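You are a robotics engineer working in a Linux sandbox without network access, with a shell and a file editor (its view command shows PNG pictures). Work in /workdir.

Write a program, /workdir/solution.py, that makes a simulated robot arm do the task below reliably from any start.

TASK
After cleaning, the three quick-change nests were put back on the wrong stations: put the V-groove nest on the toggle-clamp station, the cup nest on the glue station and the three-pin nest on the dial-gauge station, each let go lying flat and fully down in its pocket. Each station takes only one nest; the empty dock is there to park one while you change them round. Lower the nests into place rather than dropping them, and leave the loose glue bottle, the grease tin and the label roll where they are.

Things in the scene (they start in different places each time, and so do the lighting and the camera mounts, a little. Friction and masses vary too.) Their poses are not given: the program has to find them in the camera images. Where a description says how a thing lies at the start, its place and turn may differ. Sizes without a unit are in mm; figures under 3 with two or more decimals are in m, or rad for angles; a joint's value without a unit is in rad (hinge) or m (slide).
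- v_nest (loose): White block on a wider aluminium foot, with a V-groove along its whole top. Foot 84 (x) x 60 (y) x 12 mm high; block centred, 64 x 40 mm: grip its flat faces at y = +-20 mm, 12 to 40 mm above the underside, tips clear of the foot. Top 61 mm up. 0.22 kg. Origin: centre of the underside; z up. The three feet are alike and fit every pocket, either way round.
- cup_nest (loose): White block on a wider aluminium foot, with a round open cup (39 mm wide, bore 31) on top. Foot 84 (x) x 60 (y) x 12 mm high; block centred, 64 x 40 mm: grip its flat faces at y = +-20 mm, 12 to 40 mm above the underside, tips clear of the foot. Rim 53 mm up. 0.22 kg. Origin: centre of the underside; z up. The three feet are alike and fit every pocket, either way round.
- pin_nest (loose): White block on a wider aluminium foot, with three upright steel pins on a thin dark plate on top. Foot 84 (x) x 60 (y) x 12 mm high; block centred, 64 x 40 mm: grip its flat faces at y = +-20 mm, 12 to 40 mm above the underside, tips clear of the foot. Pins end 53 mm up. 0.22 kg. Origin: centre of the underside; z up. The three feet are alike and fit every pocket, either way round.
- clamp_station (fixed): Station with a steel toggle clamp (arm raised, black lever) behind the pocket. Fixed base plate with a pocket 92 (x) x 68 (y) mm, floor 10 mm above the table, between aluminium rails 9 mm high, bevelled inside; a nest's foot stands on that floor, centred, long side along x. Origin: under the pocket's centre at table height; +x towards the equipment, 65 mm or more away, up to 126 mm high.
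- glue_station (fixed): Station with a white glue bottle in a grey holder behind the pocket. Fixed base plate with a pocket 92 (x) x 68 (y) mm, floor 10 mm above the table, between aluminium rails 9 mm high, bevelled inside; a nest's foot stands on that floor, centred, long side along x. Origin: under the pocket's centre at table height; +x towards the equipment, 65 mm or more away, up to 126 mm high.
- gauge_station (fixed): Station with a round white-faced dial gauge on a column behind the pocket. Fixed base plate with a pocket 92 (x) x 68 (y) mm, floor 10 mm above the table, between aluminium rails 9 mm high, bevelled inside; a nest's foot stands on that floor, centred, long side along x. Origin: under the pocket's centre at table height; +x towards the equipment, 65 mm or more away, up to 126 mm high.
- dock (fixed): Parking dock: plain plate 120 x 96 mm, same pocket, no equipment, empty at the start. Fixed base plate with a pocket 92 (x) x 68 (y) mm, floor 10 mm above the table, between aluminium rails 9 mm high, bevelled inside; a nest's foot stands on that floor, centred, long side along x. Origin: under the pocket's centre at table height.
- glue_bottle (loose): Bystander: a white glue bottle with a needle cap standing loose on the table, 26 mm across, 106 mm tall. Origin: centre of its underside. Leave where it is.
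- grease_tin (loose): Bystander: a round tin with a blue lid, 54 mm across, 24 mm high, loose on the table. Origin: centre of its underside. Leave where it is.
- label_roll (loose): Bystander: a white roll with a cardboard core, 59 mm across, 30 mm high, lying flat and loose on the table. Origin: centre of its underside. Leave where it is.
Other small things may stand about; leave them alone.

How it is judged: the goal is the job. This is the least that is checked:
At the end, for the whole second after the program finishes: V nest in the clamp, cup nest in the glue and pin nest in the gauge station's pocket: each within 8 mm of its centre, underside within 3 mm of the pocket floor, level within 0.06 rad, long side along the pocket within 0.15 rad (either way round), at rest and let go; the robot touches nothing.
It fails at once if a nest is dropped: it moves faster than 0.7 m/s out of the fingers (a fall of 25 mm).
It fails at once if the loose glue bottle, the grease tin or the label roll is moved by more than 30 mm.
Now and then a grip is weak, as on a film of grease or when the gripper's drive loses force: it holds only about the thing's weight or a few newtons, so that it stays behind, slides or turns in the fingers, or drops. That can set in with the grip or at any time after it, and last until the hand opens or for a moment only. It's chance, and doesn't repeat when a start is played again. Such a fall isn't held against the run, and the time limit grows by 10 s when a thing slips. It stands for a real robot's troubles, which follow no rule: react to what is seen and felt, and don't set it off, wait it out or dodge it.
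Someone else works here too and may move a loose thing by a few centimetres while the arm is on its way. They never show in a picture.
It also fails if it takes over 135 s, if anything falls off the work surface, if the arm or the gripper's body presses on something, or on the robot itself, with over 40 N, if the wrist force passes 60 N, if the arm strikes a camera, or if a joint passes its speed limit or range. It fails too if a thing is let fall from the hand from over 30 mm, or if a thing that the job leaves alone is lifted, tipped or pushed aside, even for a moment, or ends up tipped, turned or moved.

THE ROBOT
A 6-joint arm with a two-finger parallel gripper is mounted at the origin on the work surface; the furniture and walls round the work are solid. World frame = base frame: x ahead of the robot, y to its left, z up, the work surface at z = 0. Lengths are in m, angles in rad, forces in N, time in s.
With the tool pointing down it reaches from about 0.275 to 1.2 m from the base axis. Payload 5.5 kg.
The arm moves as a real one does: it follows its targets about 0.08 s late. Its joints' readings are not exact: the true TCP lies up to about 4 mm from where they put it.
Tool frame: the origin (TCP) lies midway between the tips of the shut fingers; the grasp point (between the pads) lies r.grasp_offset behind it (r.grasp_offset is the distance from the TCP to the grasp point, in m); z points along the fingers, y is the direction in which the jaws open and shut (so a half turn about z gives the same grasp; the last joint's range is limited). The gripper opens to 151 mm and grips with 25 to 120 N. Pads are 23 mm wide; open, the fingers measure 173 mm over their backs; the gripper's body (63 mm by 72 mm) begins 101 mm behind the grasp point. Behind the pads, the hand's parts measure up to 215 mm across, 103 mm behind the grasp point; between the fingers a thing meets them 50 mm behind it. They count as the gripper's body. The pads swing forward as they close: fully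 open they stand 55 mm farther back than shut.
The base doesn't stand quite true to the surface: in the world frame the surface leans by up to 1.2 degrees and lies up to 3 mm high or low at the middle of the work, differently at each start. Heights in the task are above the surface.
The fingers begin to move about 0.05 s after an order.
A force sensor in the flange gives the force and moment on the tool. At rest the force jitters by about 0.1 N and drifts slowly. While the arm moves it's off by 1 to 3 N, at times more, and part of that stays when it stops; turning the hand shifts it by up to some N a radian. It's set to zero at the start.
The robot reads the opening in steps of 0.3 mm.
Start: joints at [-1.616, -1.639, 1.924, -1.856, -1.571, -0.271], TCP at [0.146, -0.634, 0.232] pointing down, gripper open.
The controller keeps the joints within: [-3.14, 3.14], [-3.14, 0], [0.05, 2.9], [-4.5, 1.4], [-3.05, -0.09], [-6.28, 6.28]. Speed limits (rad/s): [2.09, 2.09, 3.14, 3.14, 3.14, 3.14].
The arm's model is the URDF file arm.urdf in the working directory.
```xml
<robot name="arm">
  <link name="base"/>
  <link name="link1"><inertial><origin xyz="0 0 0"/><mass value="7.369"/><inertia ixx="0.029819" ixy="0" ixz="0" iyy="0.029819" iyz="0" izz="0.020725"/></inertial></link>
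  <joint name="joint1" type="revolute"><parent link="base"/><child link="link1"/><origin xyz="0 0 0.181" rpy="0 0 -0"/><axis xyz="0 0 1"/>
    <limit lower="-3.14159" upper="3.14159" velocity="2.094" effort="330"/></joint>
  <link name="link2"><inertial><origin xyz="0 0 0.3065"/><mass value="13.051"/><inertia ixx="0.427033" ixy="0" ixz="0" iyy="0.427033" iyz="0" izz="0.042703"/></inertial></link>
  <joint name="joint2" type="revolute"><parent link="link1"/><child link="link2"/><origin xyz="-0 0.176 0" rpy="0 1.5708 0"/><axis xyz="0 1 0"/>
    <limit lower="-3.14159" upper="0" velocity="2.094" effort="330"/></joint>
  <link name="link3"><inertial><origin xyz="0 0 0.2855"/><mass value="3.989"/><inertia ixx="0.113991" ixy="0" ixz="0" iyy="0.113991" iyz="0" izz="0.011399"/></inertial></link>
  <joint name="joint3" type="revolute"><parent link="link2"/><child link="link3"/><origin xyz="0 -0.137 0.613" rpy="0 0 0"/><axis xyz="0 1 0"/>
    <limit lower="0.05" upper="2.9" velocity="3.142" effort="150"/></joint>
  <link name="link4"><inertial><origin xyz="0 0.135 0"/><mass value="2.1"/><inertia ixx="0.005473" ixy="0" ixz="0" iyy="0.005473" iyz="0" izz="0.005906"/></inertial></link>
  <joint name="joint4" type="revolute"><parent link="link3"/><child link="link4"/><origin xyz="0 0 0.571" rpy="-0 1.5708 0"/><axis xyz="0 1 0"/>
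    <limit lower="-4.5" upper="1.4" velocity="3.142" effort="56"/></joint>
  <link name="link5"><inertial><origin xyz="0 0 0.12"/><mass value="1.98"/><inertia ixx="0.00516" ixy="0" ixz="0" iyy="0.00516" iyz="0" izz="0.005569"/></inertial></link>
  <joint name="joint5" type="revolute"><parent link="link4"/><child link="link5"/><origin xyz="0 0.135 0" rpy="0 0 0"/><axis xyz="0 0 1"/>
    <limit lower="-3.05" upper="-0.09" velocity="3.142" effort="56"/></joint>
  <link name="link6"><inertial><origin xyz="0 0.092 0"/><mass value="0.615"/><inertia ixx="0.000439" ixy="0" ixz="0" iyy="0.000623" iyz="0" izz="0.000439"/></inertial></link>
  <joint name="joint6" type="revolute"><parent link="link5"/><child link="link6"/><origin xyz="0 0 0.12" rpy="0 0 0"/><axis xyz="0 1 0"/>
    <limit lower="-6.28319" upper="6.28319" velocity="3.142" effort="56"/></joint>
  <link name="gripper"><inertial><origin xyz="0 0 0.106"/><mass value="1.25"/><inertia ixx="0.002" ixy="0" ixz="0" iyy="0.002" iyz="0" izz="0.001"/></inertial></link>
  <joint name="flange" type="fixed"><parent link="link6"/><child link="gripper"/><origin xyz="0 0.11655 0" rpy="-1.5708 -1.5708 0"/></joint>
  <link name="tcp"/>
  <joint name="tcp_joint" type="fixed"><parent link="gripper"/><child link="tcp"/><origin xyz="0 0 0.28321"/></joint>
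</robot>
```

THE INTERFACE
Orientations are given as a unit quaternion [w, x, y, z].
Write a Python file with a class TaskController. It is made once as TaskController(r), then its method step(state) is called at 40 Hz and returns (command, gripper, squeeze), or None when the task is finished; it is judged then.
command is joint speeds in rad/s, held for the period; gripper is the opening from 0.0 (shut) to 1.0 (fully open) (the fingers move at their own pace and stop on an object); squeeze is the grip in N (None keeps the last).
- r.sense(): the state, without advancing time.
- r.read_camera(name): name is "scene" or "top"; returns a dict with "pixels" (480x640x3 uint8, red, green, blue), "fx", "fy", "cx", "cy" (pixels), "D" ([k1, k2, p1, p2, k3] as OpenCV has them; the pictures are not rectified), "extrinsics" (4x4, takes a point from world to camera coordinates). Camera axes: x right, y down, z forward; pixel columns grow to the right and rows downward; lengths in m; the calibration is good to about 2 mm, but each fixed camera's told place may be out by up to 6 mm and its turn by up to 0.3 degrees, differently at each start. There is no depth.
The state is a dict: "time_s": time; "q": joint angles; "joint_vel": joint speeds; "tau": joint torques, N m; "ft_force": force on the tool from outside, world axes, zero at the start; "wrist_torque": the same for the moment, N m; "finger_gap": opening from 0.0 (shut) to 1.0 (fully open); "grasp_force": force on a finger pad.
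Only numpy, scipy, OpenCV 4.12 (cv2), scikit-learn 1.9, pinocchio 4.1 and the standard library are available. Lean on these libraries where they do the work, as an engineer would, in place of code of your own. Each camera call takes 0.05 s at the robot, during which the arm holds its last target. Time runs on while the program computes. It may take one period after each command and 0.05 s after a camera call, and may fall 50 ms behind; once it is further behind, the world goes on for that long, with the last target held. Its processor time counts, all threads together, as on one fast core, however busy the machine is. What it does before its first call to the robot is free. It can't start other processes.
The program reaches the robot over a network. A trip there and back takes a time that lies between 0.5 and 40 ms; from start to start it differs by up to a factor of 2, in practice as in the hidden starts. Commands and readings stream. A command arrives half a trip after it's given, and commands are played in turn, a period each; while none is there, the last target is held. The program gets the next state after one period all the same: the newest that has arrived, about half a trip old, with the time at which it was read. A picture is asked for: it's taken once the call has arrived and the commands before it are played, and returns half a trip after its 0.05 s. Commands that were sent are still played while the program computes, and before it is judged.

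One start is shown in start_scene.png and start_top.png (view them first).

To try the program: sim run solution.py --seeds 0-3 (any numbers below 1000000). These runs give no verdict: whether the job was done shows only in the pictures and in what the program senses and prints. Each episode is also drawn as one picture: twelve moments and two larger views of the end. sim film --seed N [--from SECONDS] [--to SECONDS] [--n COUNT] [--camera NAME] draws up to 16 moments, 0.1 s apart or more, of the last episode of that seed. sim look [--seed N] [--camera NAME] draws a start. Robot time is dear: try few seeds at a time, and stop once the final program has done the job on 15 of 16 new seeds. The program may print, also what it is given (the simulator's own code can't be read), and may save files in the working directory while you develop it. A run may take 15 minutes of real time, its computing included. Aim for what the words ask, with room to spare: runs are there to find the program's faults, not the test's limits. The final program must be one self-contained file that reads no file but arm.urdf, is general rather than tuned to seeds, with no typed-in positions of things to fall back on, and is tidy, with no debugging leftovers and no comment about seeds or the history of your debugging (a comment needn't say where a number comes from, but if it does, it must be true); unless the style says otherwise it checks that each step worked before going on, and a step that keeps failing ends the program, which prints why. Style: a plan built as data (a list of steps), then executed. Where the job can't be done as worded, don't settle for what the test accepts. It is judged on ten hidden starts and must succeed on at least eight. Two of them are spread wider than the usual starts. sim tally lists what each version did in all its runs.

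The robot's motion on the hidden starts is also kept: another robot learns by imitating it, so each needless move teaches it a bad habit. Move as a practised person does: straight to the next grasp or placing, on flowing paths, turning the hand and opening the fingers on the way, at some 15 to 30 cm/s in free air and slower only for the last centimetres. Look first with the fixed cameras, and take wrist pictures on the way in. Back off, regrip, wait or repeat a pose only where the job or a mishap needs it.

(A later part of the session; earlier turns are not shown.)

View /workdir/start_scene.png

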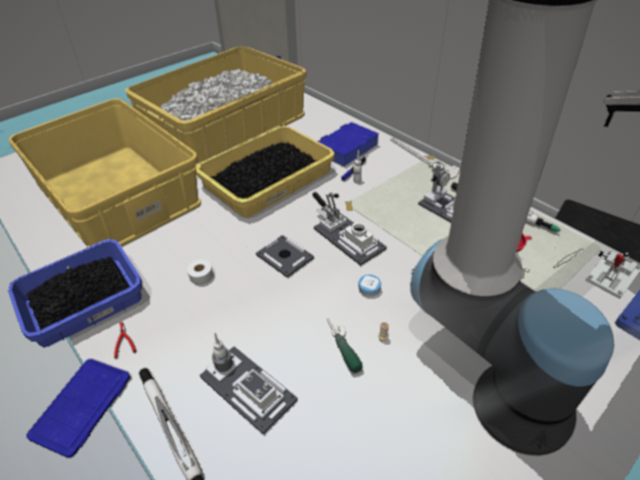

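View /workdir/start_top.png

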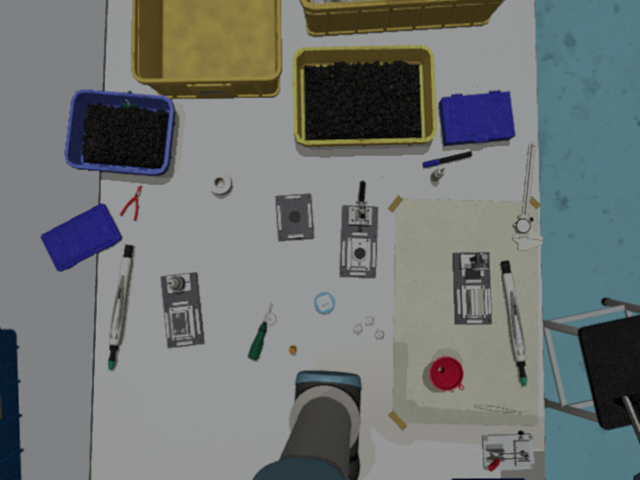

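```bash
cd /workdir/dev; cat > p1.py <<'E'
"""Change three quick-change nests round so that each sits on its own station.

Two fixed cameras find the stations and nests by matching drawings of their
shapes to the pictures; the arm's blue caps tie the cameras to the arm.  The job
is planned as a list of steps, and each step is checked by sight or by feel.
"""
from dataclasses import dataclass
from itertools import permutations, product

import cv2
import numpy as np
import pinocchio as pin
from scipy.ndimage import map_coordinates, uniform_filter1d
from scipy.optimize import least_squares, linear_sum_assignment
from scipy.spatial.transform import Rotation

cv2.setNumThreads(1)

DT = 0.025
MM = 0.001
CAMERAS = ("top", "scene")
GOAL = {"v_nest": "clamp_station", "cup_nest": "glue_station", "pin_nest": "gauge_station"}
FLOOR = 0.010           # pocket floor above the table


def pose(position=(0, 0, 0), turn=(0, 0, 0)):
    """4x4 pose from a position and a rotation vector."""
    matrix = np.eye(4)
    matrix[:3, :3] = pin.exp3(np.asarray(turn, float))
    matrix[:3, 3] = position
    return matrix


def apply(matrix, points):
    return np.asarray(points) @ matrix[:3, :3].T + matrix[:3, 3]


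def heading(matrix):
    return np.arctan2(matrix[1, 0], matrix[0, 0])


def unit(vector):
    return vector / np.maximum(np.linalg.norm(vector, axis=-1, keepdims=True), 1e-12)


# ---------------------------------------------------------------- shapes (mm)

LIGHT, STEEL, GREY, DARK, BLACK = 1.0, 0.75, 0.55, 0.38, 0.17


def ring(radius, count=10):
    angles = np.arange(count) * 2 * np.pi / count
    return radius * np.c_[np.cos(angles), np.sin(angles), np.zeros(count)]


def rectangle(xs, ys, z):
    return np.array([[xs[i], ys[j], z] for i, j in ((0, 0), (1, 0), (1, 1), (0, 1))], float)


def box(xs, ys, zs, tone, top_xs=None, top_ys=None):
    return rectangle(xs, ys, zs[0]), rectangle(top_xs or xs, top_ys or ys, zs[1]), tone


def rod(start, end, radius, tone, end_radius=None, sides=10):
    axis = unit(np.subtract(end, start, dtype=float))
    turn = pin.Quaternion.FromTwoVectors(np.array([0.0, 0.0, 1.0]), axis).matrix()
    return ring(radius, sides) @ turn.T + start, ring(end_radius or radius, sides) @ turn.T + end, tone


def spot(x, y, z, radius, tone):
    return None, ring(radius, 12) + (x, y, z), tone


class Shape:
    """The faces of a stack of convex parts, each given as (bottom, top, tone)."""

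    def __init__(self, parts):
        faces = []
        for bottom, top, tone in parts:
            outlines = [top]
            if bottom is not None:
                outlines += [np.array([bottom[i - 1], bottom[i], top[i], top[i - 1]]) for i in range(len(top))]
                outlines.append(bottom[::-1])
            whole = np.vstack(outlines)
            faces += [(outline, whole.mean(0), whole[:, 2].min(), tone) for outline in outlines]
        outlines, centres, levels, tones = zip(*faces)
        self.points = np.vstack(outlines) * MM
        self.ends = np.cumsum([len(outline) for outline in outlines])
        self.starts = np.r_[0, self.ends[:-1]]
        self.normals = unit(np.array([np.cross(o[1] - o[0], o[2] - o[1]) for o in outlines]))
        self.centres, self.levels, self.tones = np.array(centres) * MM, np.array(levels) * MM, np.array(tones)


def pocket(far_end):
    return [box((-60, far_end), (-48, 48), (0, 10), DARK), spot(0, 0, 10, 16, BLACK),
            box((46, 56), (-21, 21), (10, 19), LIGHT, top_xs=(50, 56)),
            box((-56, -46), (-21, 21), (10, 19), LIGHT, top_xs=(-56, -50)),
            box((-33, 33), (34, 44), (10, 19), LIGHT, top_ys=(38, 44)),
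            box((-33, 33), (-44, -34), (10, 19), LIGHT, top_ys=(-44, -38))]


NEST_BODY = [box((-42, 42), (-30, 30), (0, 12), LIGHT), box((-32, 32), (-20, 20), (12, 40), LIGHT),
             *(spot(x, y, 12, 2.5, BLACK) for x in (-37, 37) for y in (-22, 22))]
STATION_END = 126
SHAPES = {name: Shape(parts) for name, parts in {
    "v_nest": NEST_BODY + [box((-32, 32), (3, 20), (40, 61), LIGHT, top_ys=(16, 20)),
                           box((-32, 32), (-20, -3), (40, 61), LIGHT, top_ys=(-20, -16))],
    "cup_nest": NEST_BODY + [rod((0, 0, 40), (0, 0, 53), 19.5, LIGHT), spot(0, 0, 53, 14.5, 0.25),
                             spot(26, 0, 40, 2.5, BLACK), spot(-26, 0, 40, 2.5, BLACK)],
    "pin_nest": NEST_BODY + [box((-28, 28), (-16, 16), (40, 42), DARK),
                             *(rod((x, y, 42), (x, y, 53), 6.5, STEEL, 2, 6)
                               for x, y in ((19, 0), (-18, 9), (-18, -9)))],
    "dock": pocket(60),
    "bare_station": pocket(STATION_END),
    "clamp_station": pocket(STATION_END) + [
        box((76, 122), (-30, 30), (10, 22), LIGHT), box((90, 125), (-9, 9), (22, 55), GREY),
        *(spot(x, y, 22, 3, BLACK) for x in (87, 114) for y in (-20, 20)),
        rod((132, 0, 55), (182, 0, 75), 7.5, BLACK, sides=6), rod((100, 0, 55), (95, 0, 110), 6, GREY, sides=6)],
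    "glue_station": pocket(STATION_END) + [
        box((81, 125), (-30, 30), (10, 14), LIGHT), rod((103, 0, 14), (103, 0, 45), 18, GREY),
        rod((103, 0, 45), (103, 0, 72), 13, LIGHT), rod((103, 0, 72), (103, 0, 92), 8, LIGHT, 5, 6),
        spot(103, 25, 14, 3, BLACK), spot(103, -25, 14, 3, BLACK)],
    "gauge_station": pocket(STATION_END) + [
        box((88, 122), (-33, 33), (10, 24), LIGHT), box((64, 88), (-18, 18), (10, 12), 0.3),
        box((64, 86), (19, 28), (10, 15), LIGHT), box((64, 86), (-28, -19), (10, 15), LIGHT),
        rod((110, 0, 24), (110, 0, 126), 7, STEEL, sides=6), box((98, 116), (-11, 24), (78, 96), 0.3),
        rod((84, 0, 90), (98, 0, 90), 21, GREY)],
    "glue_bottle": [rod((0, 0, 0), (0, 0, 60), 13, LIGHT), rod((0, 0, 60), (0, 0, 80), 8, LIGHT, 5, 6),
                    rod((0, 0, 80), (0, 0, 106), 3, STEEL, 1, 4)],
}.items()}


# ---------------------------------------------------------------- the arm

# Capsules that cover the arm: (joint whose frame they are in, from, to, radius).
ARM_CAPSULES = [(1, (0, 0, -0.18), (0, 0, 0.04), 0.095), (2, (0, -0.17, 0), (0, 0.03, 0), 0.088),
                (2, (0, 0, 0), (0, 0, 0.613), 0.066), (2, (0, 0.03, 0.613), (0, -0.15, 0.613), 0.072),
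                (3, (0, 0, 0), (0, 0, 0.571), 0.052), (4, (0, -0.03, 0), (0, 0.135, 0), 0.055),
                (5, (0, 0, -0.03), (0, 0, 0.12), 0.055), (6, (0, -0.03, 0), (0, 0.25, 0), 0.052)]
FULL_GAP = 0.151
FINGER_LINK = 0.0793    # radius of the pads' swing, from 55 mm back at the full gap


def pad_setback(gap):
    return FINGER_LINK - np.sqrt(FINGER_LINK ** 2 - (gap / 2) ** 2)


class Arm:
    def __init__(self):
        self.model = pin.buildModelFromUrdf("arm.urdf")
        self.data = self.model.createData()
        self.tcp = self.model.getFrameId("tcp")

    def hand(self, q):
        pin.framesForwardKinematics(self.model, self.data, q)
        return self.data.oMf[self.tcp].homogeneous

    def link(self, q, joint):
        pin.forwardKinematics(self.model, self.data, q)
        return self.data.oMi[joint].homogeneous

    def solve(self, target, q):
        """Joint angles near q that put the hand at the target."""
        for _ in range(20):
            now = self.hand(q)
            error = np.r_[target[:3, 3] - now[:3, 3], pin.log3(target[:3, :3] @ now[:3, :3].T)]
            if np.abs(error).max() < 1e-7:
                break
            jacobian = pin.computeFrameJacobian(self.model, self.data, q, self.tcp, pin.LOCAL_WORLD_ALIGNED)
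            change = np.linalg.solve(jacobian, error)
            q = q + change * min(1.0, 0.5 / np.abs(change).max())
        return q

    def balls(self, q, gap):
        """Rows (x, y, z, radius) of balls that cover the arm and the fingers."""
        capsules = [(apply(self.link(q, joint), [a, b]), radius) for joint, a, b, radius in ARM_CAPSULES]
        hand, back = self.hand(q), pad_setback(gap)
        for side in (-1, 1):
            tip, knuckle = (0, side * (gap / 2 + 0.006), -back - 0.01), (0, side * (gap / 2 + 0.02), -back - 0.06)
            capsules += [(apply(hand, [tip, knuckle]), 0.016), (apply(hand, [knuckle, (0, side * 0.025, -0.13)]), 0.026)]
        rows = []
        for (a, b), radius in capsules:
            count = int(2 * np.linalg.norm(b - a) / radius) + 2
            rows.append(np.c_[np.linspace(a, b, count), np.full(count, radius)])
        return np.vstack(rows)


# ---------------------------------------------------------------- pictures

class Camera:
    def __init__(self, reading):
        self.focal = np.array([reading["fx"], reading["fy"]])
        self.centre = np.array([reading["cx"], reading["cy"]])
        self.distortion = np.asarray(reading["D"], float)
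        self.size = reading["pixels"].shape[:2]
        self.told = np.linalg.inv(reading["extrinsics"])
        self.correct(np.zeros(6))

    def correct(self, error):
        self.pose = self.told @ pose(error[:3], error[3:])
        self.extrinsics = np.linalg.inv(self.pose)
        self.position = self.pose[:3, 3]

    def project(self, points):
        local = apply(self.extrinsics, points)
        flat = local[..., :2] / local[..., 2:]
        k1, k2, p1, p2, k3 = self.distortion
        r2 = np.minimum((flat ** 2).sum(-1, keepdims=True), 2.0)
        flat = flat * (1 + r2 * (k1 + r2 * (k2 + r2 * k3)) + 2 * (flat @ (p2, p1))[..., None]) + r2 * (p2, p1)
        return flat * self.focal + self.centre

    def unhidden(self, balls):
        """Mask of the pixels that the balls leave free."""
        mask = np.ones(self.size, np.uint8)
        local = apply(self.extrinsics, balls[:, :3])
        ahead = local[:, 2] > 0.1
        local, balls = local[ahead], balls[ahead]
        radii = self.focal[0] * balls[:, 3] * np.linalg.norm(local, axis=1) / local[:, 2] ** 2 + 1
        for (u, v), radius in zip(self.project(balls[:, :3]), radii):
            cv2.circle(mask, (round(u), round(v)), round(radius), 0, -1)
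        return mask > 0


@dataclass
class Picture:
    camera: Camera
    pixels: np.ndarray
    q: np.ndarray
    free: np.ndarray

    def __post_init__(self):
        self.grey = cv2.cvtColor(self.pixels, cv2.COLOR_RGB2GRAY).astype(np.float32)


def detail(grey):
    """Local contrast, which is much the same in light and in shadow."""
    log = np.log(np.maximum(grey, 0) + 12)
    return log - cv2.GaussianBlur(log, (0, 0), 3.5)


SUPERSAMPLE = 3
LENS_BLUR = 0.7         # pixels
USUAL_LIGHT = np.array([0.6, 0.4, 0.0, 0.0, 0.0, 1.0])


def draw(camera, window, bodies):
    """Layers of the (shape, pose) bodies in a window (u, v, width, height) of a picture.

    The layers are tone, tone times the normal's z, x and y, and cover; any
    lighting of the bodies is close to a weighted sum of them.
    """
    u, v, width, height = window
    faces = []
    for shape, place in bodies:
        eye = (camera.position - place[:3, 3]) @ place[:3, :3]
        shown = np.flatnonzero(((eye - shape.points[shape.starts]) * shape.normals).sum(1) > 0)
        corners = ((camera.project(apply(place, shape.points)) - (u, v) + 0.5) * SUPERSAMPLE - 0.5) * 16
        corners = np.round(corners).astype(np.int32)
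        levels = np.round(place[2, 3] + np.sign(eye[2]) * shape.levels[shown] - 0.002, 2)
        nearness = -np.linalg.norm(shape.centres[shown] - eye, axis=1)
        flat = (shape.ends - shape.starts)[shown] == 12
        normals, tones = shape.normals[shown] @ place[:3, :3].T, shape.tones[shown, None]
        values = np.c_[tones, tones * normals[:, [2, 0, 1]], np.ones(len(shown))]
        faces += zip(zip(levels, ~flat, nearness), (corners[shape.starts[i]:shape.ends[i]] for i in shown), values)
    faces.sort(key=lambda face: face[0])
    index = np.zeros((height * SUPERSAMPLE, width * SUPERSAMPLE), np.uint8)
    table = np.zeros((5, 256), np.float32)
    for number, (_, corners, values) in enumerate(faces[-255:], 1):
        cv2.fillConvexPoly(index, corners, number, cv2.LINE_8, 4)
        table[:, number] = values
    layers = [cv2.resize(cv2.LUT(index, row), (width, height), interpolation=cv2.INTER_AREA) for row in table]
    return cv2.GaussianBlur(cv2.merge(layers), (5, 5), LENS_BLUR)


class Patch:
    """The part of a picture round a body, to compare drawings with."""

    def __init__(self, picture, body, scenery=(), margin=3):
        self.camera, self.scenery = picture.camera, list(scenery)
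        outline = self.camera.project(apply(body[1], body[0].points))
        limit = self.camera.size[::-1]
        low = np.clip(outline.min(0) - margin - 6, 0, np.subtract(limit, 8)).astype(int)
        high = np.clip(outline.max(0) + margin + 7, low + 8, limit).astype(int)
        self.window = (*low, *(high - low))
        self.cut = np.s_[low[1]:high[1], low[0]:high[0]]
        self.grey = picture.grey[self.cut]
        self.detail = detail(self.grey)
        mask = np.zeros(self.grey.shape, np.uint8)
        hull = cv2.convexHull(np.round(outline - low).astype(np.int32))
        cv2.fillConvexPoly(mask, hull, 1)
        mask = cv2.dilate(mask, np.ones((2 * margin + 1,) * 2, np.uint8)) > 0
        self.mask = mask & picture.free[self.cut]
        self.seen = self.mask.sum() / max(mask.sum(), cv2.contourArea(hull), 1)
        self.light = None

    def misfit(self, bodies, relight=False):
        """Picture minus drawing; the lighting is fitted first if asked for."""
        layers = draw(self.camera, self.window, self.scenery + bodies)
        layers = np.dstack([layers, 1 - layers[..., 4]])
        if relight or self.light is None:
            a, b = layers[self.mask], self.grey[self.mask]
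            usual = USUAL_LIGHT * b.mean() / (a @ USUAL_LIGHT).mean()
            stiffness = 0.002 * len(b)
            self.light = np.linalg.solve(a.T @ a + stiffness * np.eye(6), a.T @ b + stiffness * usual).astype(np.float32)
        return (self.detail - detail(layers @ self.light))[self.mask]


OUTLIER = 0.12          # local contrast beyond which a misfit counts less


def cost(misfit):
    return np.log1p((misfit / OUTLIER) ** 2).sum()


def match(patches, bodies):
    """Share of the patches' contrast that the bodies explain."""
    left = sum(cost(patch.misfit(bodies, relight=True)) for patch in patches)
    return 1 - left / sum(cost(patch.detail[patch.mask]) for patch in patches)


FLAT, FREE = (0, 1, 5), (0, 1, 2, 3, 4, 5)
PROBE = np.array([0.001, 0.001, 0.001, 0.03, 0.03, 0.02])


def fit(patches, shape, place, axes, rounds, riders=()):
    """Move a shape along its own axes until it fits the patches best (Gauss-Newton).

    A generator that yields after each drawing, so that it can run while the arm moves.
    """
    def misfit(step, relight=False):
        change = np.zeros(6)
        change[list(axes)] = step
        moved = place @ pose(*np.split(change * PROBE, 2))
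        bodies = [(shape, moved)] + [(rider, moved @ offset) for rider, offset in riders]
        return moved, np.concatenate([patch.misfit(bodies, relight) for patch in patches])

    for _ in range(rounds):
        _, now = misfit(0, relight=True)
        yield
        columns = []
        for probe in np.eye(len(axes)):
            columns.append(misfit(probe)[1] - now)
            yield
        slopes = np.array(columns)
        weighted = slopes / (1 + (now / OUTLIER) ** 2)
        step = np.clip(np.linalg.solve(weighted @ slopes.T + 0.002 * np.eye(len(axes)), -weighted @ now), -4, 4)
        change = np.zeros(6)
        change[list(axes)] = step
        place = place @ pose(*np.split(change * PROBE, 2))
        if np.abs(step).max() < 0.15:
            break
    return place


def finish(job):
    """Run a generator to its end and return its result."""
    try:
        while True:
            next(job)
    except StopIteration as end:
        return end.value


SEARCH_X, SEARCH_Y, SEARCH_CELL = (0.15, 1.0), (-0.65, 0.65), 0.004


def pocket_candidates(picture, count):
    """Poses at which the top picture shows four bright rails on a dark plate, best first."""
    xs, ys = np.arange(*SEARCH_X, SEARCH_CELL), np.arange(*SEARCH_Y, SEARCH_CELL)
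    grid = np.stack(np.meshgrid(xs, ys, [0.015], indexing="ij"), -1)[:, :, 0]
    plan = cv2.remap(picture.grey, picture.camera.project(grid).astype(np.float32), None, cv2.INTER_LINEAR,
                     borderMode=cv2.BORDER_REPLICATE)
    plan = np.log(plan + 12)
    plan -= plan.mean()
    fine = np.arange(-82, 83) * SEARCH_CELL / 5 / MM
    x, y = np.abs(np.meshgrid(fine, fine, indexing="ij"))
    bright = ((x > 48) & (x < 56) & (y < 21)) | ((y > 36) & (y < 44) & (x < 33)) | (y > 48)
    used = ((x > 44) | (y > 33)) & (x < 60) & (y < 56)
    fine = np.dstack([cv2.GaussianBlur(np.float32(bright), (0, 0), 2), np.float32(used)])
    yaws = np.radians(np.arange(-90, 90, 7.5))
    scores = []
    for yaw in yaws:
        turned = cv2.warpAffine(fine, cv2.getRotationMatrix2D((82, 82), np.degrees(yaw), 1), (165, 165))
        pattern, weight = cv2.split(cv2.resize(turned, (33, 33), interpolation=cv2.INTER_AREA))
        weight /= weight.sum()
        pattern -= (pattern * weight).sum()
        pattern /= np.sqrt((pattern ** 2 * weight).sum())
        spread = cv2.filter2D(plan ** 2, -1, weight) - cv2.filter2D(plan, -1, weight) ** 2
        scores.append(cv2.filter2D(plan, -1, pattern * weight) / np.sqrt(np.maximum(spread, 0) + 0.005))
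    best, turn = np.max(scores, 0), np.argmax(scores, 0)
    found = []
    for _ in range(count):
        i, j = np.unravel_index(best.argmax(), best.shape)
        found.append(pose((xs[i], ys[j], 0), (0, 0, yaws[turn[i, j]])))
        cv2.circle(best, (int(j), int(i)), round(0.08 / SEARCH_CELL), -1, -1)
    return found
E
cat > t1.py <<'E'
import os; os.chdir('/workdir')
from u import load,save
from p1 import *
import time,pickle
np.set_printoptions(precision=2,suppress=True,linewidth=200)
arm=Arm()
def pics(d,cams=None):
    cams=cams or {c:Camera(d[c][0]) for c in CAMERAS}
    b=arm.balls(d['state']['q'],d['state']['finger_gap']*.151)
    return {c:Picture(cams[c],d[c][0]['pixels'],d['state']['q'],cams[c].unhidden(b)) for c in CAMERAS}
def show(p,bodies,S=4):
    p.misfit(bodies,True);L=draw(p.camera,p.window,p.scenery+bodies);L=np.dstack([L,1-L[...,4]])@p.light
    im=np.hstack([p.grey*(.7+.3*p.mask),L]);o=np.zeros((130,260));o[:im.shape[0],:im.shape[1]]=im[:130,:260]
    return cv2.resize(o*1.2,None,fx=S,fy=S,interpolation=cv2.INTER_CUBIC).clip(0,255).astype(np.uint8)
SEAT=pose((0,0,FLOOR))
if __name__=='__main__':
  ims=[];ALL={}
  for s in range(12):
    P=pics(load(s));t=time.process_time();C=pocket_candidates(P['top'],6);t1=time.process_time()-t
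    print('seed',s,round(t1,2));ALL[s]=[]
    for c in C:
        pt=[Patch(P['top'],(SHAPES['dock'],c))]
        c=finish(fit(pt,SHAPES['dock'],c,FLAT,0))
        sc=[]
        for flip in (0,np.pi):
            cc=c@pose(turn=(0,0,flip));pp=[Patch(P['top'],(SHAPES['bare_station'],cc))]
            sc.append((match(pp,[(SHAPES['bare_station'],cc),(SHAPES['v_nest'],cc@SEAT)]),flip))
        c=c@pose(turn=(0,0,max(sc)[1]))
        ns=[match(pt,[(SHAPES['bare_station'],c),(SHAPES[n],c@SEAT)]) for n in GOAL]+[match(pt,[(SHAPES['dock'],c)])]
        k=int(np.argmax(ns));n=(list(GOAL)+[None])[k]
        rid=[(SHAPES[n],SEAT)] if n else []
        base='bare_station' if n else 'dock'
        t=time.process_time()
        c=finish(fit([Patch(P['top'],(SHAPES[base],c))],SHAPES[base],c,FLAT,5,rid));t=time.process_time()-t
        ss=[0]
        if n:
            pp=[Patch(P['top'],(SHAPES['clamp_station'],c))]
            ss=[match(pp,[(SHAPES[k],c),(SHAPES[n],c@SEAT)]) for k in GOAL.values()];base=list(GOAL.values())[np.argmax(ss)]
        print('  ',np.array(sc)[:,0],np.array(ns),np.array(ss),n,base,round(t,3),end=' ')
        if max(ns)<.25: print();continue
        res={}
        for cam in CAMERAS:
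            p=Patch(P[cam],(SHAPES[base],c))
            if p.seen<.7: continue
            c2=finish(fit([p],SHAPES[base],c,FLAT,10,rid));b=[(SHAPES[base],c2)]+[(r,c2@o) for r,o in rid]
            p=Patch(P[cam],(SHAPES[base],c2));res[cam]=c2
            print(cam,round(match([p],b),2),(c2-c)[:2,3]*1000,round(np.degrees(heading(c2)-heading(c)),2),end=' ')
            if s in(1,11):ims.append(show(p,b,2))
        ALL[s].append((base,n,res))
        print()
  pickle.dump(ALL,open('dev/all.pkl','wb'))
  ims+=[ims[0]*0]*(-len(ims)%3)
  save('pics/a.png',np.vstack([np.hstack(ims[i:i+3]) for i in range(0,len(ims),3)]))
E
OMP_NUM_THREADS=1 python3 t1.py
```

View /workdir/pics/a.png

```text
seed 0 4.45
   [0.39 0.06] [0.54 0.73 0.51 0.19] [0.7  0.55 0.45] cup_nest clamp_station 0.046 top 0.7 [0.06 0.07] -0.06 scene 0.53 [-8.18 -4.2 ] 1.03 
   [0.29 0.05] [0.42 0.42 0.53 0.16] [0.34 0.68 0.45] pin_nest glue_station 0.062 top 0.68 [ 0. -0.] 0.07 scene 0.57 [-8.6  -2.59] 1.2 
   [-0.11 -0.12] [0.08 0.23 0.21 0.56] [0] None dock 0.023 top 0.79 [ 0.04 -0.05] -0.03 scene 0.79 [-9.02 -3.41] 0.77 
   [0.37 0.11] [0.51 0.4  0.41 0.17] [0.31 0.49 0.55] v_nest gauge_station 0.079 top 0.55 [-0.02  0.03] 0.02 scene 0.59 [-4.99 -6.33] 0.35 
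   [-0.69 -1.13] [-0.79 -0.78 -0.75 -0.34] [0] None dock 0.023 
   [-0.45 -0.93] [-0.55 -0.61 -0.54 -0.23] [0] None dock 0.068 
seed 1 1.95
   [0.33 0.08] [0.47 0.38 0.38 0.17] [0.28 0.37 0.44] v_nest gauge_station 0.039 top 0.52 [ 0.06 -0.01] -0.08 scene 0.38 [ 4.07 -2.71] -0.16 
   [0.29 0.05] [0.41 0.41 0.54 0.17] [0.35 0.67 0.51] pin_nest glue_station 0.029 top 0.67 [0.02 0.12] 0.07 scene 0.63 [ 6.22 -5.28] 0.78 
   [0.27 0.02] [0.32 0.39 0.29 0.12] [0.56 0.48 0.4 ] cup_nest clamp_station 0.058 top 0.58 [0.09 0.12] -0.39 scene 0.39 [ 5.57 -4.96] 0.47 
   [-0.15 -0.15] [0.09 0.25 0.21 0.66] [0] None dock 0.027 top 0.71 [-0.04 -0.07] -0.04 scene 0.71 [ 7.27 -3.83] 0.58 
   [-0.05 -0.03] [-0.05 -0.13 -0.11 -0.04] [0] None dock 0.027 
   [-0.05 -0.02] [-0.05 -0.05 -0.01  0.  ] [0] None dock 0.032 
seed 2 1.9
   [0.27 0.01] [0.4  0.39 0.48 0.16] [0.32 0.63 0.45] pin_nest glue_station 0.066 top 0.63 [-0.03  0.  ] 0.13 scene 0.42 [-7.91 12.54] 0.2 
   [0.22 0.02] [0.32 0.46 0.33 0.15] [0.57 0.45 0.36] cup_nest clamp_station 0.053 top 0.57 [0.04 0.05] -0.06 scene 0.41 [-8.34  5.34] 0.84 
   [0.27 0.08] [0.37 0.28 0.25 0.07] [0.27 0.46 0.53] v_nest gauge_station 0.038 top 0.53 [-0.02  0.13] 0.09 scene 0.4 [-8.35  7.53] 0.24 
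   [-0.15 -0.13] [0.08 0.23 0.2  0.5 ] [0] None dock 0.036 top 0.75 [-0.02  0.14] -0.04 scene 0.76 [-6.92  3.14] -0.56 
   [-0.    0.08] [ 0.06 -0.02 -0.03 -0.01] [-0.    0.06  0.05] v_nest glue_station 0.049 
   [-0.07 -0.2 ] [-0.03 -0.02 -0.03  0.  ] [0] None dock 0.018 
seed 3 1.96
   [0.39 0.09] [0.56 0.43 0.46 0.14] [0.3  0.51 0.64] v_nest gauge_station 0.041 top 0.65 [-0.25  0.08] -0.05 scene 0.52 [1.76 6.48] -0.99 
   [0.27 0.01] [0.38 0.48 0.36 0.13] [0.65 0.49 0.4 ] cup_nest clamp_station 0.024 top 0.65 [-0.01  0.06] -0.05 scene 0.48 [2.5  5.92] -0.56 
   [0.23 0.04] [0.27 0.34 0.43 0.14] [0.3  0.61 0.43] pin_nest glue_station 0.062 top 0.61 [ 0.01 -0.13] 0.01 
   [-0.13 -0.14] [0.06 0.18 0.16 0.53] [0] None dock 0.049 top 0.7 [0.04 0.13] 0.12 scene 0.75 [1.64 6.63] 0.15 
   [-0.68 -1.17] [-0.78 -0.77 -0.79 -0.25] [0] None dock 0.016 
   [-0.09 -0.05] [-0.1  -0.1  -0.1  -0.12] [-0.04 -0.05 -0.07] cup_nest clamp_station 0.039 
seed 4 2.05
   [-0.16 -0.16] [0.07 0.25 0.23 0.71] [0] None dock 0.022 top 0.74 [0.07 0.08] 0.05 scene 0.77 [ 6.75 -2.07] 1.19 
   [0.26 0.09] [0.43 0.31 0.35 0.12] [0.27 0.49 0.63] v_nest gauge_station 0.073 top 0.63 [0.09 0.03] -0.04 scene 0.6 [ 8.93 -5.05] 0.69 
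   [0.25 0.08] [0.33 0.4  0.52 0.2 ] [0.3  0.61 0.44] pin_nest glue_station 0.024 top 0.61 [-0.09 -0.08] -0.09 
   [0.26 0.05] [0.38 0.56 0.4  0.17] [0.56 0.41 0.4 ] cup_nest clamp_station 0.066 top 0.56 [-0.06  0.08] 0.01 scene 0.61 [ 3.55 -1.43] 1.29 
   [-0.06 -0.03] [-0.05 -0.1  -0.07 -0.03] [0] None dock 0.011 
   [-0.06 -0.02] [-0.07 -0.06 -0.02 -0.  ] [0] None dock 0.017 
seed 5 1.6
   [0.31 0.07] [0.46 0.33 0.33 0.13] [0.27 0.42 0.51] v_nest gauge_station 0.033 top 0.53 [-0.01  0.07] -0.05 scene 0.43 [6.7  0.29] 0.14 
   [0.33 0.03] [0.42 0.45 0.54 0.19] [0.32 0.64 0.44] pin_nest glue_station 0.023 top 0.65 [0.09 0.13] -0.17 scene 0.65 [ 8.33 -1.08] 0.17 
   [-0.08 -0.09] [0.14 0.25 0.27 0.58] [0] None dock 0.019 top 0.74 [ 0.14 -0.04] -0.16 scene 0.73 [ 6.91 -0.89] 0.45 
   [0.3  0.09] [0.42 0.6  0.42 0.14] [0.54 0.43 0.38] cup_nest clamp_station 0.022 top 0.55 [ 0.06 -0.01] 0.15 
   [-0.08 -0.05] [-0.1  -0.1  -0.1  -0.15] [-0.03 -0.07 -0.08] v_nest clamp_station 0.024 
   [-0.06 -0.18] [-0.03 -0.02 -0.02  0.02] [0] None dock 0.009 
seed 6 1.6
   [0.39 0.13] [0.57 0.41 0.46 0.14] [0.35 0.56 0.7 ] v_nest gauge_station 0.045 top 0.71 [0.1  0.03] 0.09 scene 0.53 [8.91 0.84] 0.16 
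   [0.21 0.07] [0.38 0.55 0.37 0.15] [0.68 0.54 0.44] cup_nest clamp_station 0.056 top 0.7 [ 0.27 -0.14] -0.18 scene 0.52 [9.12 0.48] 0.51 
   [-0.19 -0.19] [0.14 0.25 0.25 0.79] [0] None dock 0.017 top 0.8 [0.03 0.03] -0.03 scene 0.26 [3.28 0.7 ] -0.33 
   [0.23 0.01] [0.37 0.39 0.47 0.18] [0.34 0.65 0.49] pin_nest glue_station 0.047 top 0.67 [ 0.4  -0.02] 0.28 
   [-0.07 -0.05] [-0.1  -0.12 -0.11 -0.13] [-0.05 -0.09 -0.09] v_nest clamp_station 0.054 
   [-0.08 -0.26] [-0.04 -0.05 -0.04  0.  ] [0] None dock 0.048 
seed 7 1.87
   [0.35 0.06] [0.47 0.68 0.44 0.14] [0.68 0.51 0.42] cup_nest clamp_station 0.036 top 0.68 [0.06 0.06] 0.02 scene 0.53 [-7.59  2.73] 0.18 
   [0.27 0.1 ] [0.43 0.3  0.33 0.12] [0.28 0.48 0.58] v_nest gauge_station 0.04 top 0.59 [0.08 0.06] -0.03 scene 0.41 [-5.38 -1.15] -0.53 
   [0.26 0.05] [0.38 0.38 0.48 0.18] [0.34 0.69 0.51] pin_nest glue_station 0.043 top 0.7 [0.05 0.1 ] -0.03 scene 0.66 [-3.22 -0.06] -0.33 
   [-0.13 -0.14] [0.07 0.22 0.18 0.67] [0] None dock 0.035 top 0.73 [-0.01 -0.07] 0.03 scene 0.72 [-10.82   5.84] -0.06 
   [-0.71 -1.17] [-0.8  -0.76 -0.78 -0.22] [0] None dock 0.016 
   [-0.41 -0.71] [-0.5  -0.56 -0.5  -0.25] [0] None dock 0.033 
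seed 8 1.88
   [0.38 0.09] [0.57 0.76 0.52 0.16] [0.67 0.54 0.44] cup_nest clamp_station 0.025 top 0.7 [0.17 0.08] 0.3 scene 0.5 [10.83 -2.54] 1.48 
   [-0.18 -0.19] [0.01 0.18 0.14 0.62] [0] None dock 0.021 top 0.8 [0.07 0.08] 0.12 scene 0.8 [ 9.02 -1.48] 0.33 
   [0.27 0.05] [0.35 0.38 0.47 0.15] [0.34 0.69 0.5 ] pin_nest glue_station 0.031 top 0.7 [ 0.07 -0.04] 0.12 
   [0.22 0.1 ] [0.4  0.28 0.32 0.11] [0.3  0.52 0.64] v_nest gauge_station 0.027 top 0.64 [0.01 0.06] 0.08 scene 0.55 [ 9.65 -1.57] 0.12 
   [-0.05 -0.04] [-0.09 -0.12 -0.11 -0.15] [-0.05 -0.08 -0.09] v_nest clamp_station 0.023 
   [-0.1  -0.14] [-0.16 -0.15 -0.18 -0.21] [-0.01 -0.02 -0.04] cup_nest clamp_station 0.023 
seed 9 1.83
   [0.28 0.05] [0.42 0.44 0.57 0.19] [0.32 0.64 0.44] pin_nest glue_station 0.057 top 0.66 [-0.03 -0.04] 0.44 scene 0.62 [-6.7  -1.57] 1.52 
   [0.28 0.07] [0.43 0.32 0.36 0.11] [0.29 0.49 0.62] v_nest gauge_station 0.062 top 0.62 [-0.01  0.03] -0.02 scene 0.46 [-8.4  1.3] 0.37 
   [-0.18 -0.17] [0.04 0.2  0.18 0.64] [0] None dock 0.034 top 0.78 [-0.03 -0.04] -0.04 scene 0.76 [-9.12  1.82] 1.3 
   [0.26 0.06] [0.32 0.35 0.28 0.11] [0.55 0.43 0.38] cup_nest clamp_station 0.054 top 0.56 [-0.02  0.05] -0.15 scene 0.25 [-6.69  1.1 ] 1.36 
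   [-0.45 -0.77] [-0.55 -0.61 -0.56 -0.22] [0] None dock 0.011 
   [-0.11 -0.23] [-0.07 -0.06 -0.05  0.  ] [0] None dock 0.043 
seed 10 1.91
   [0.35 0.06] [0.47 0.37 0.37 0.17] [0.3  0.44 0.56] v_nest gauge_station 0.038 top 0.58 [-0.01 -0.03] -0.03 scene 0.49 [ 2.5  -2.79] 0.72 
   [0.3  0.04] [0.41 0.56 0.39 0.15] [0.7  0.54 0.46] cup_nest clamp_station 0.048 top 0.7 [ 0.12 -0.02] -0.02 scene 0.51 [ 3.14 -3.07] 0.68 
   [0.2  0.02] [0.32 0.33 0.43 0.15] [0.4  0.73 0.52] pin_nest glue_station 0.042 top 0.74 [0.09 0.07] 0.02 scene 0.74 [ 4.64 -2.61] 0.47 
   [-0.14 -0.14] [0.03 0.2  0.16 0.61] [0] None dock 0.024 top 0.77 [-0.09 -0.07] 0.1 scene 0.84 [ 1.06 -3.05] 1.08 
   [-0.07 -0.06] [-0.11 -0.12 -0.11 -0.12] [-0.03 -0.06 -0.07] pin_nest clamp_station 0.074 
   [-0.48 -1.11] [-0.62 -0.67 -0.61 -0.29] [0] None dock 0.021 
seed 11 1.9
   [-0.12 -0.14] [0.06 0.17 0.15 0.61] [0] None dock 0.023 top 0.71 [ 0.01 -0.04] -0.0 scene 0.75 [5.17 0.55] 0.46 
   [0.31 0.03] [0.42 0.55 0.4  0.15] [0.57 0.45 0.35] cup_nest clamp_station 0.036 top 0.6 [0.31 0.06] 0.29 scene 0.4 [2.3 0.3] 1.42 
   [0.22 0.04] [0.26 0.29 0.33 0.13] [0.3  0.57 0.42] pin_nest glue_station 0.057 top 0.57 [0.12 0.12] 0.08 scene 0.55 [1.52 2.44] 0.29 
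   [0.31 0.15] [0.44 0.3  0.31 0.11] [0.29 0.43 0.53] v_nest gauge_station 0.046 top 0.54 [-0.04  0.05] -0.14 scene 0.43 [-0.39  2.15] -0.52 
   [-0.08 -0.03] [-0.08 -0.2  -0.17 -0.03] [0] None dock 0.021 
   [-0.5  -1.19] [-0.65 -0.69 -0.62 -0.35] [0] None dock 0.038
```

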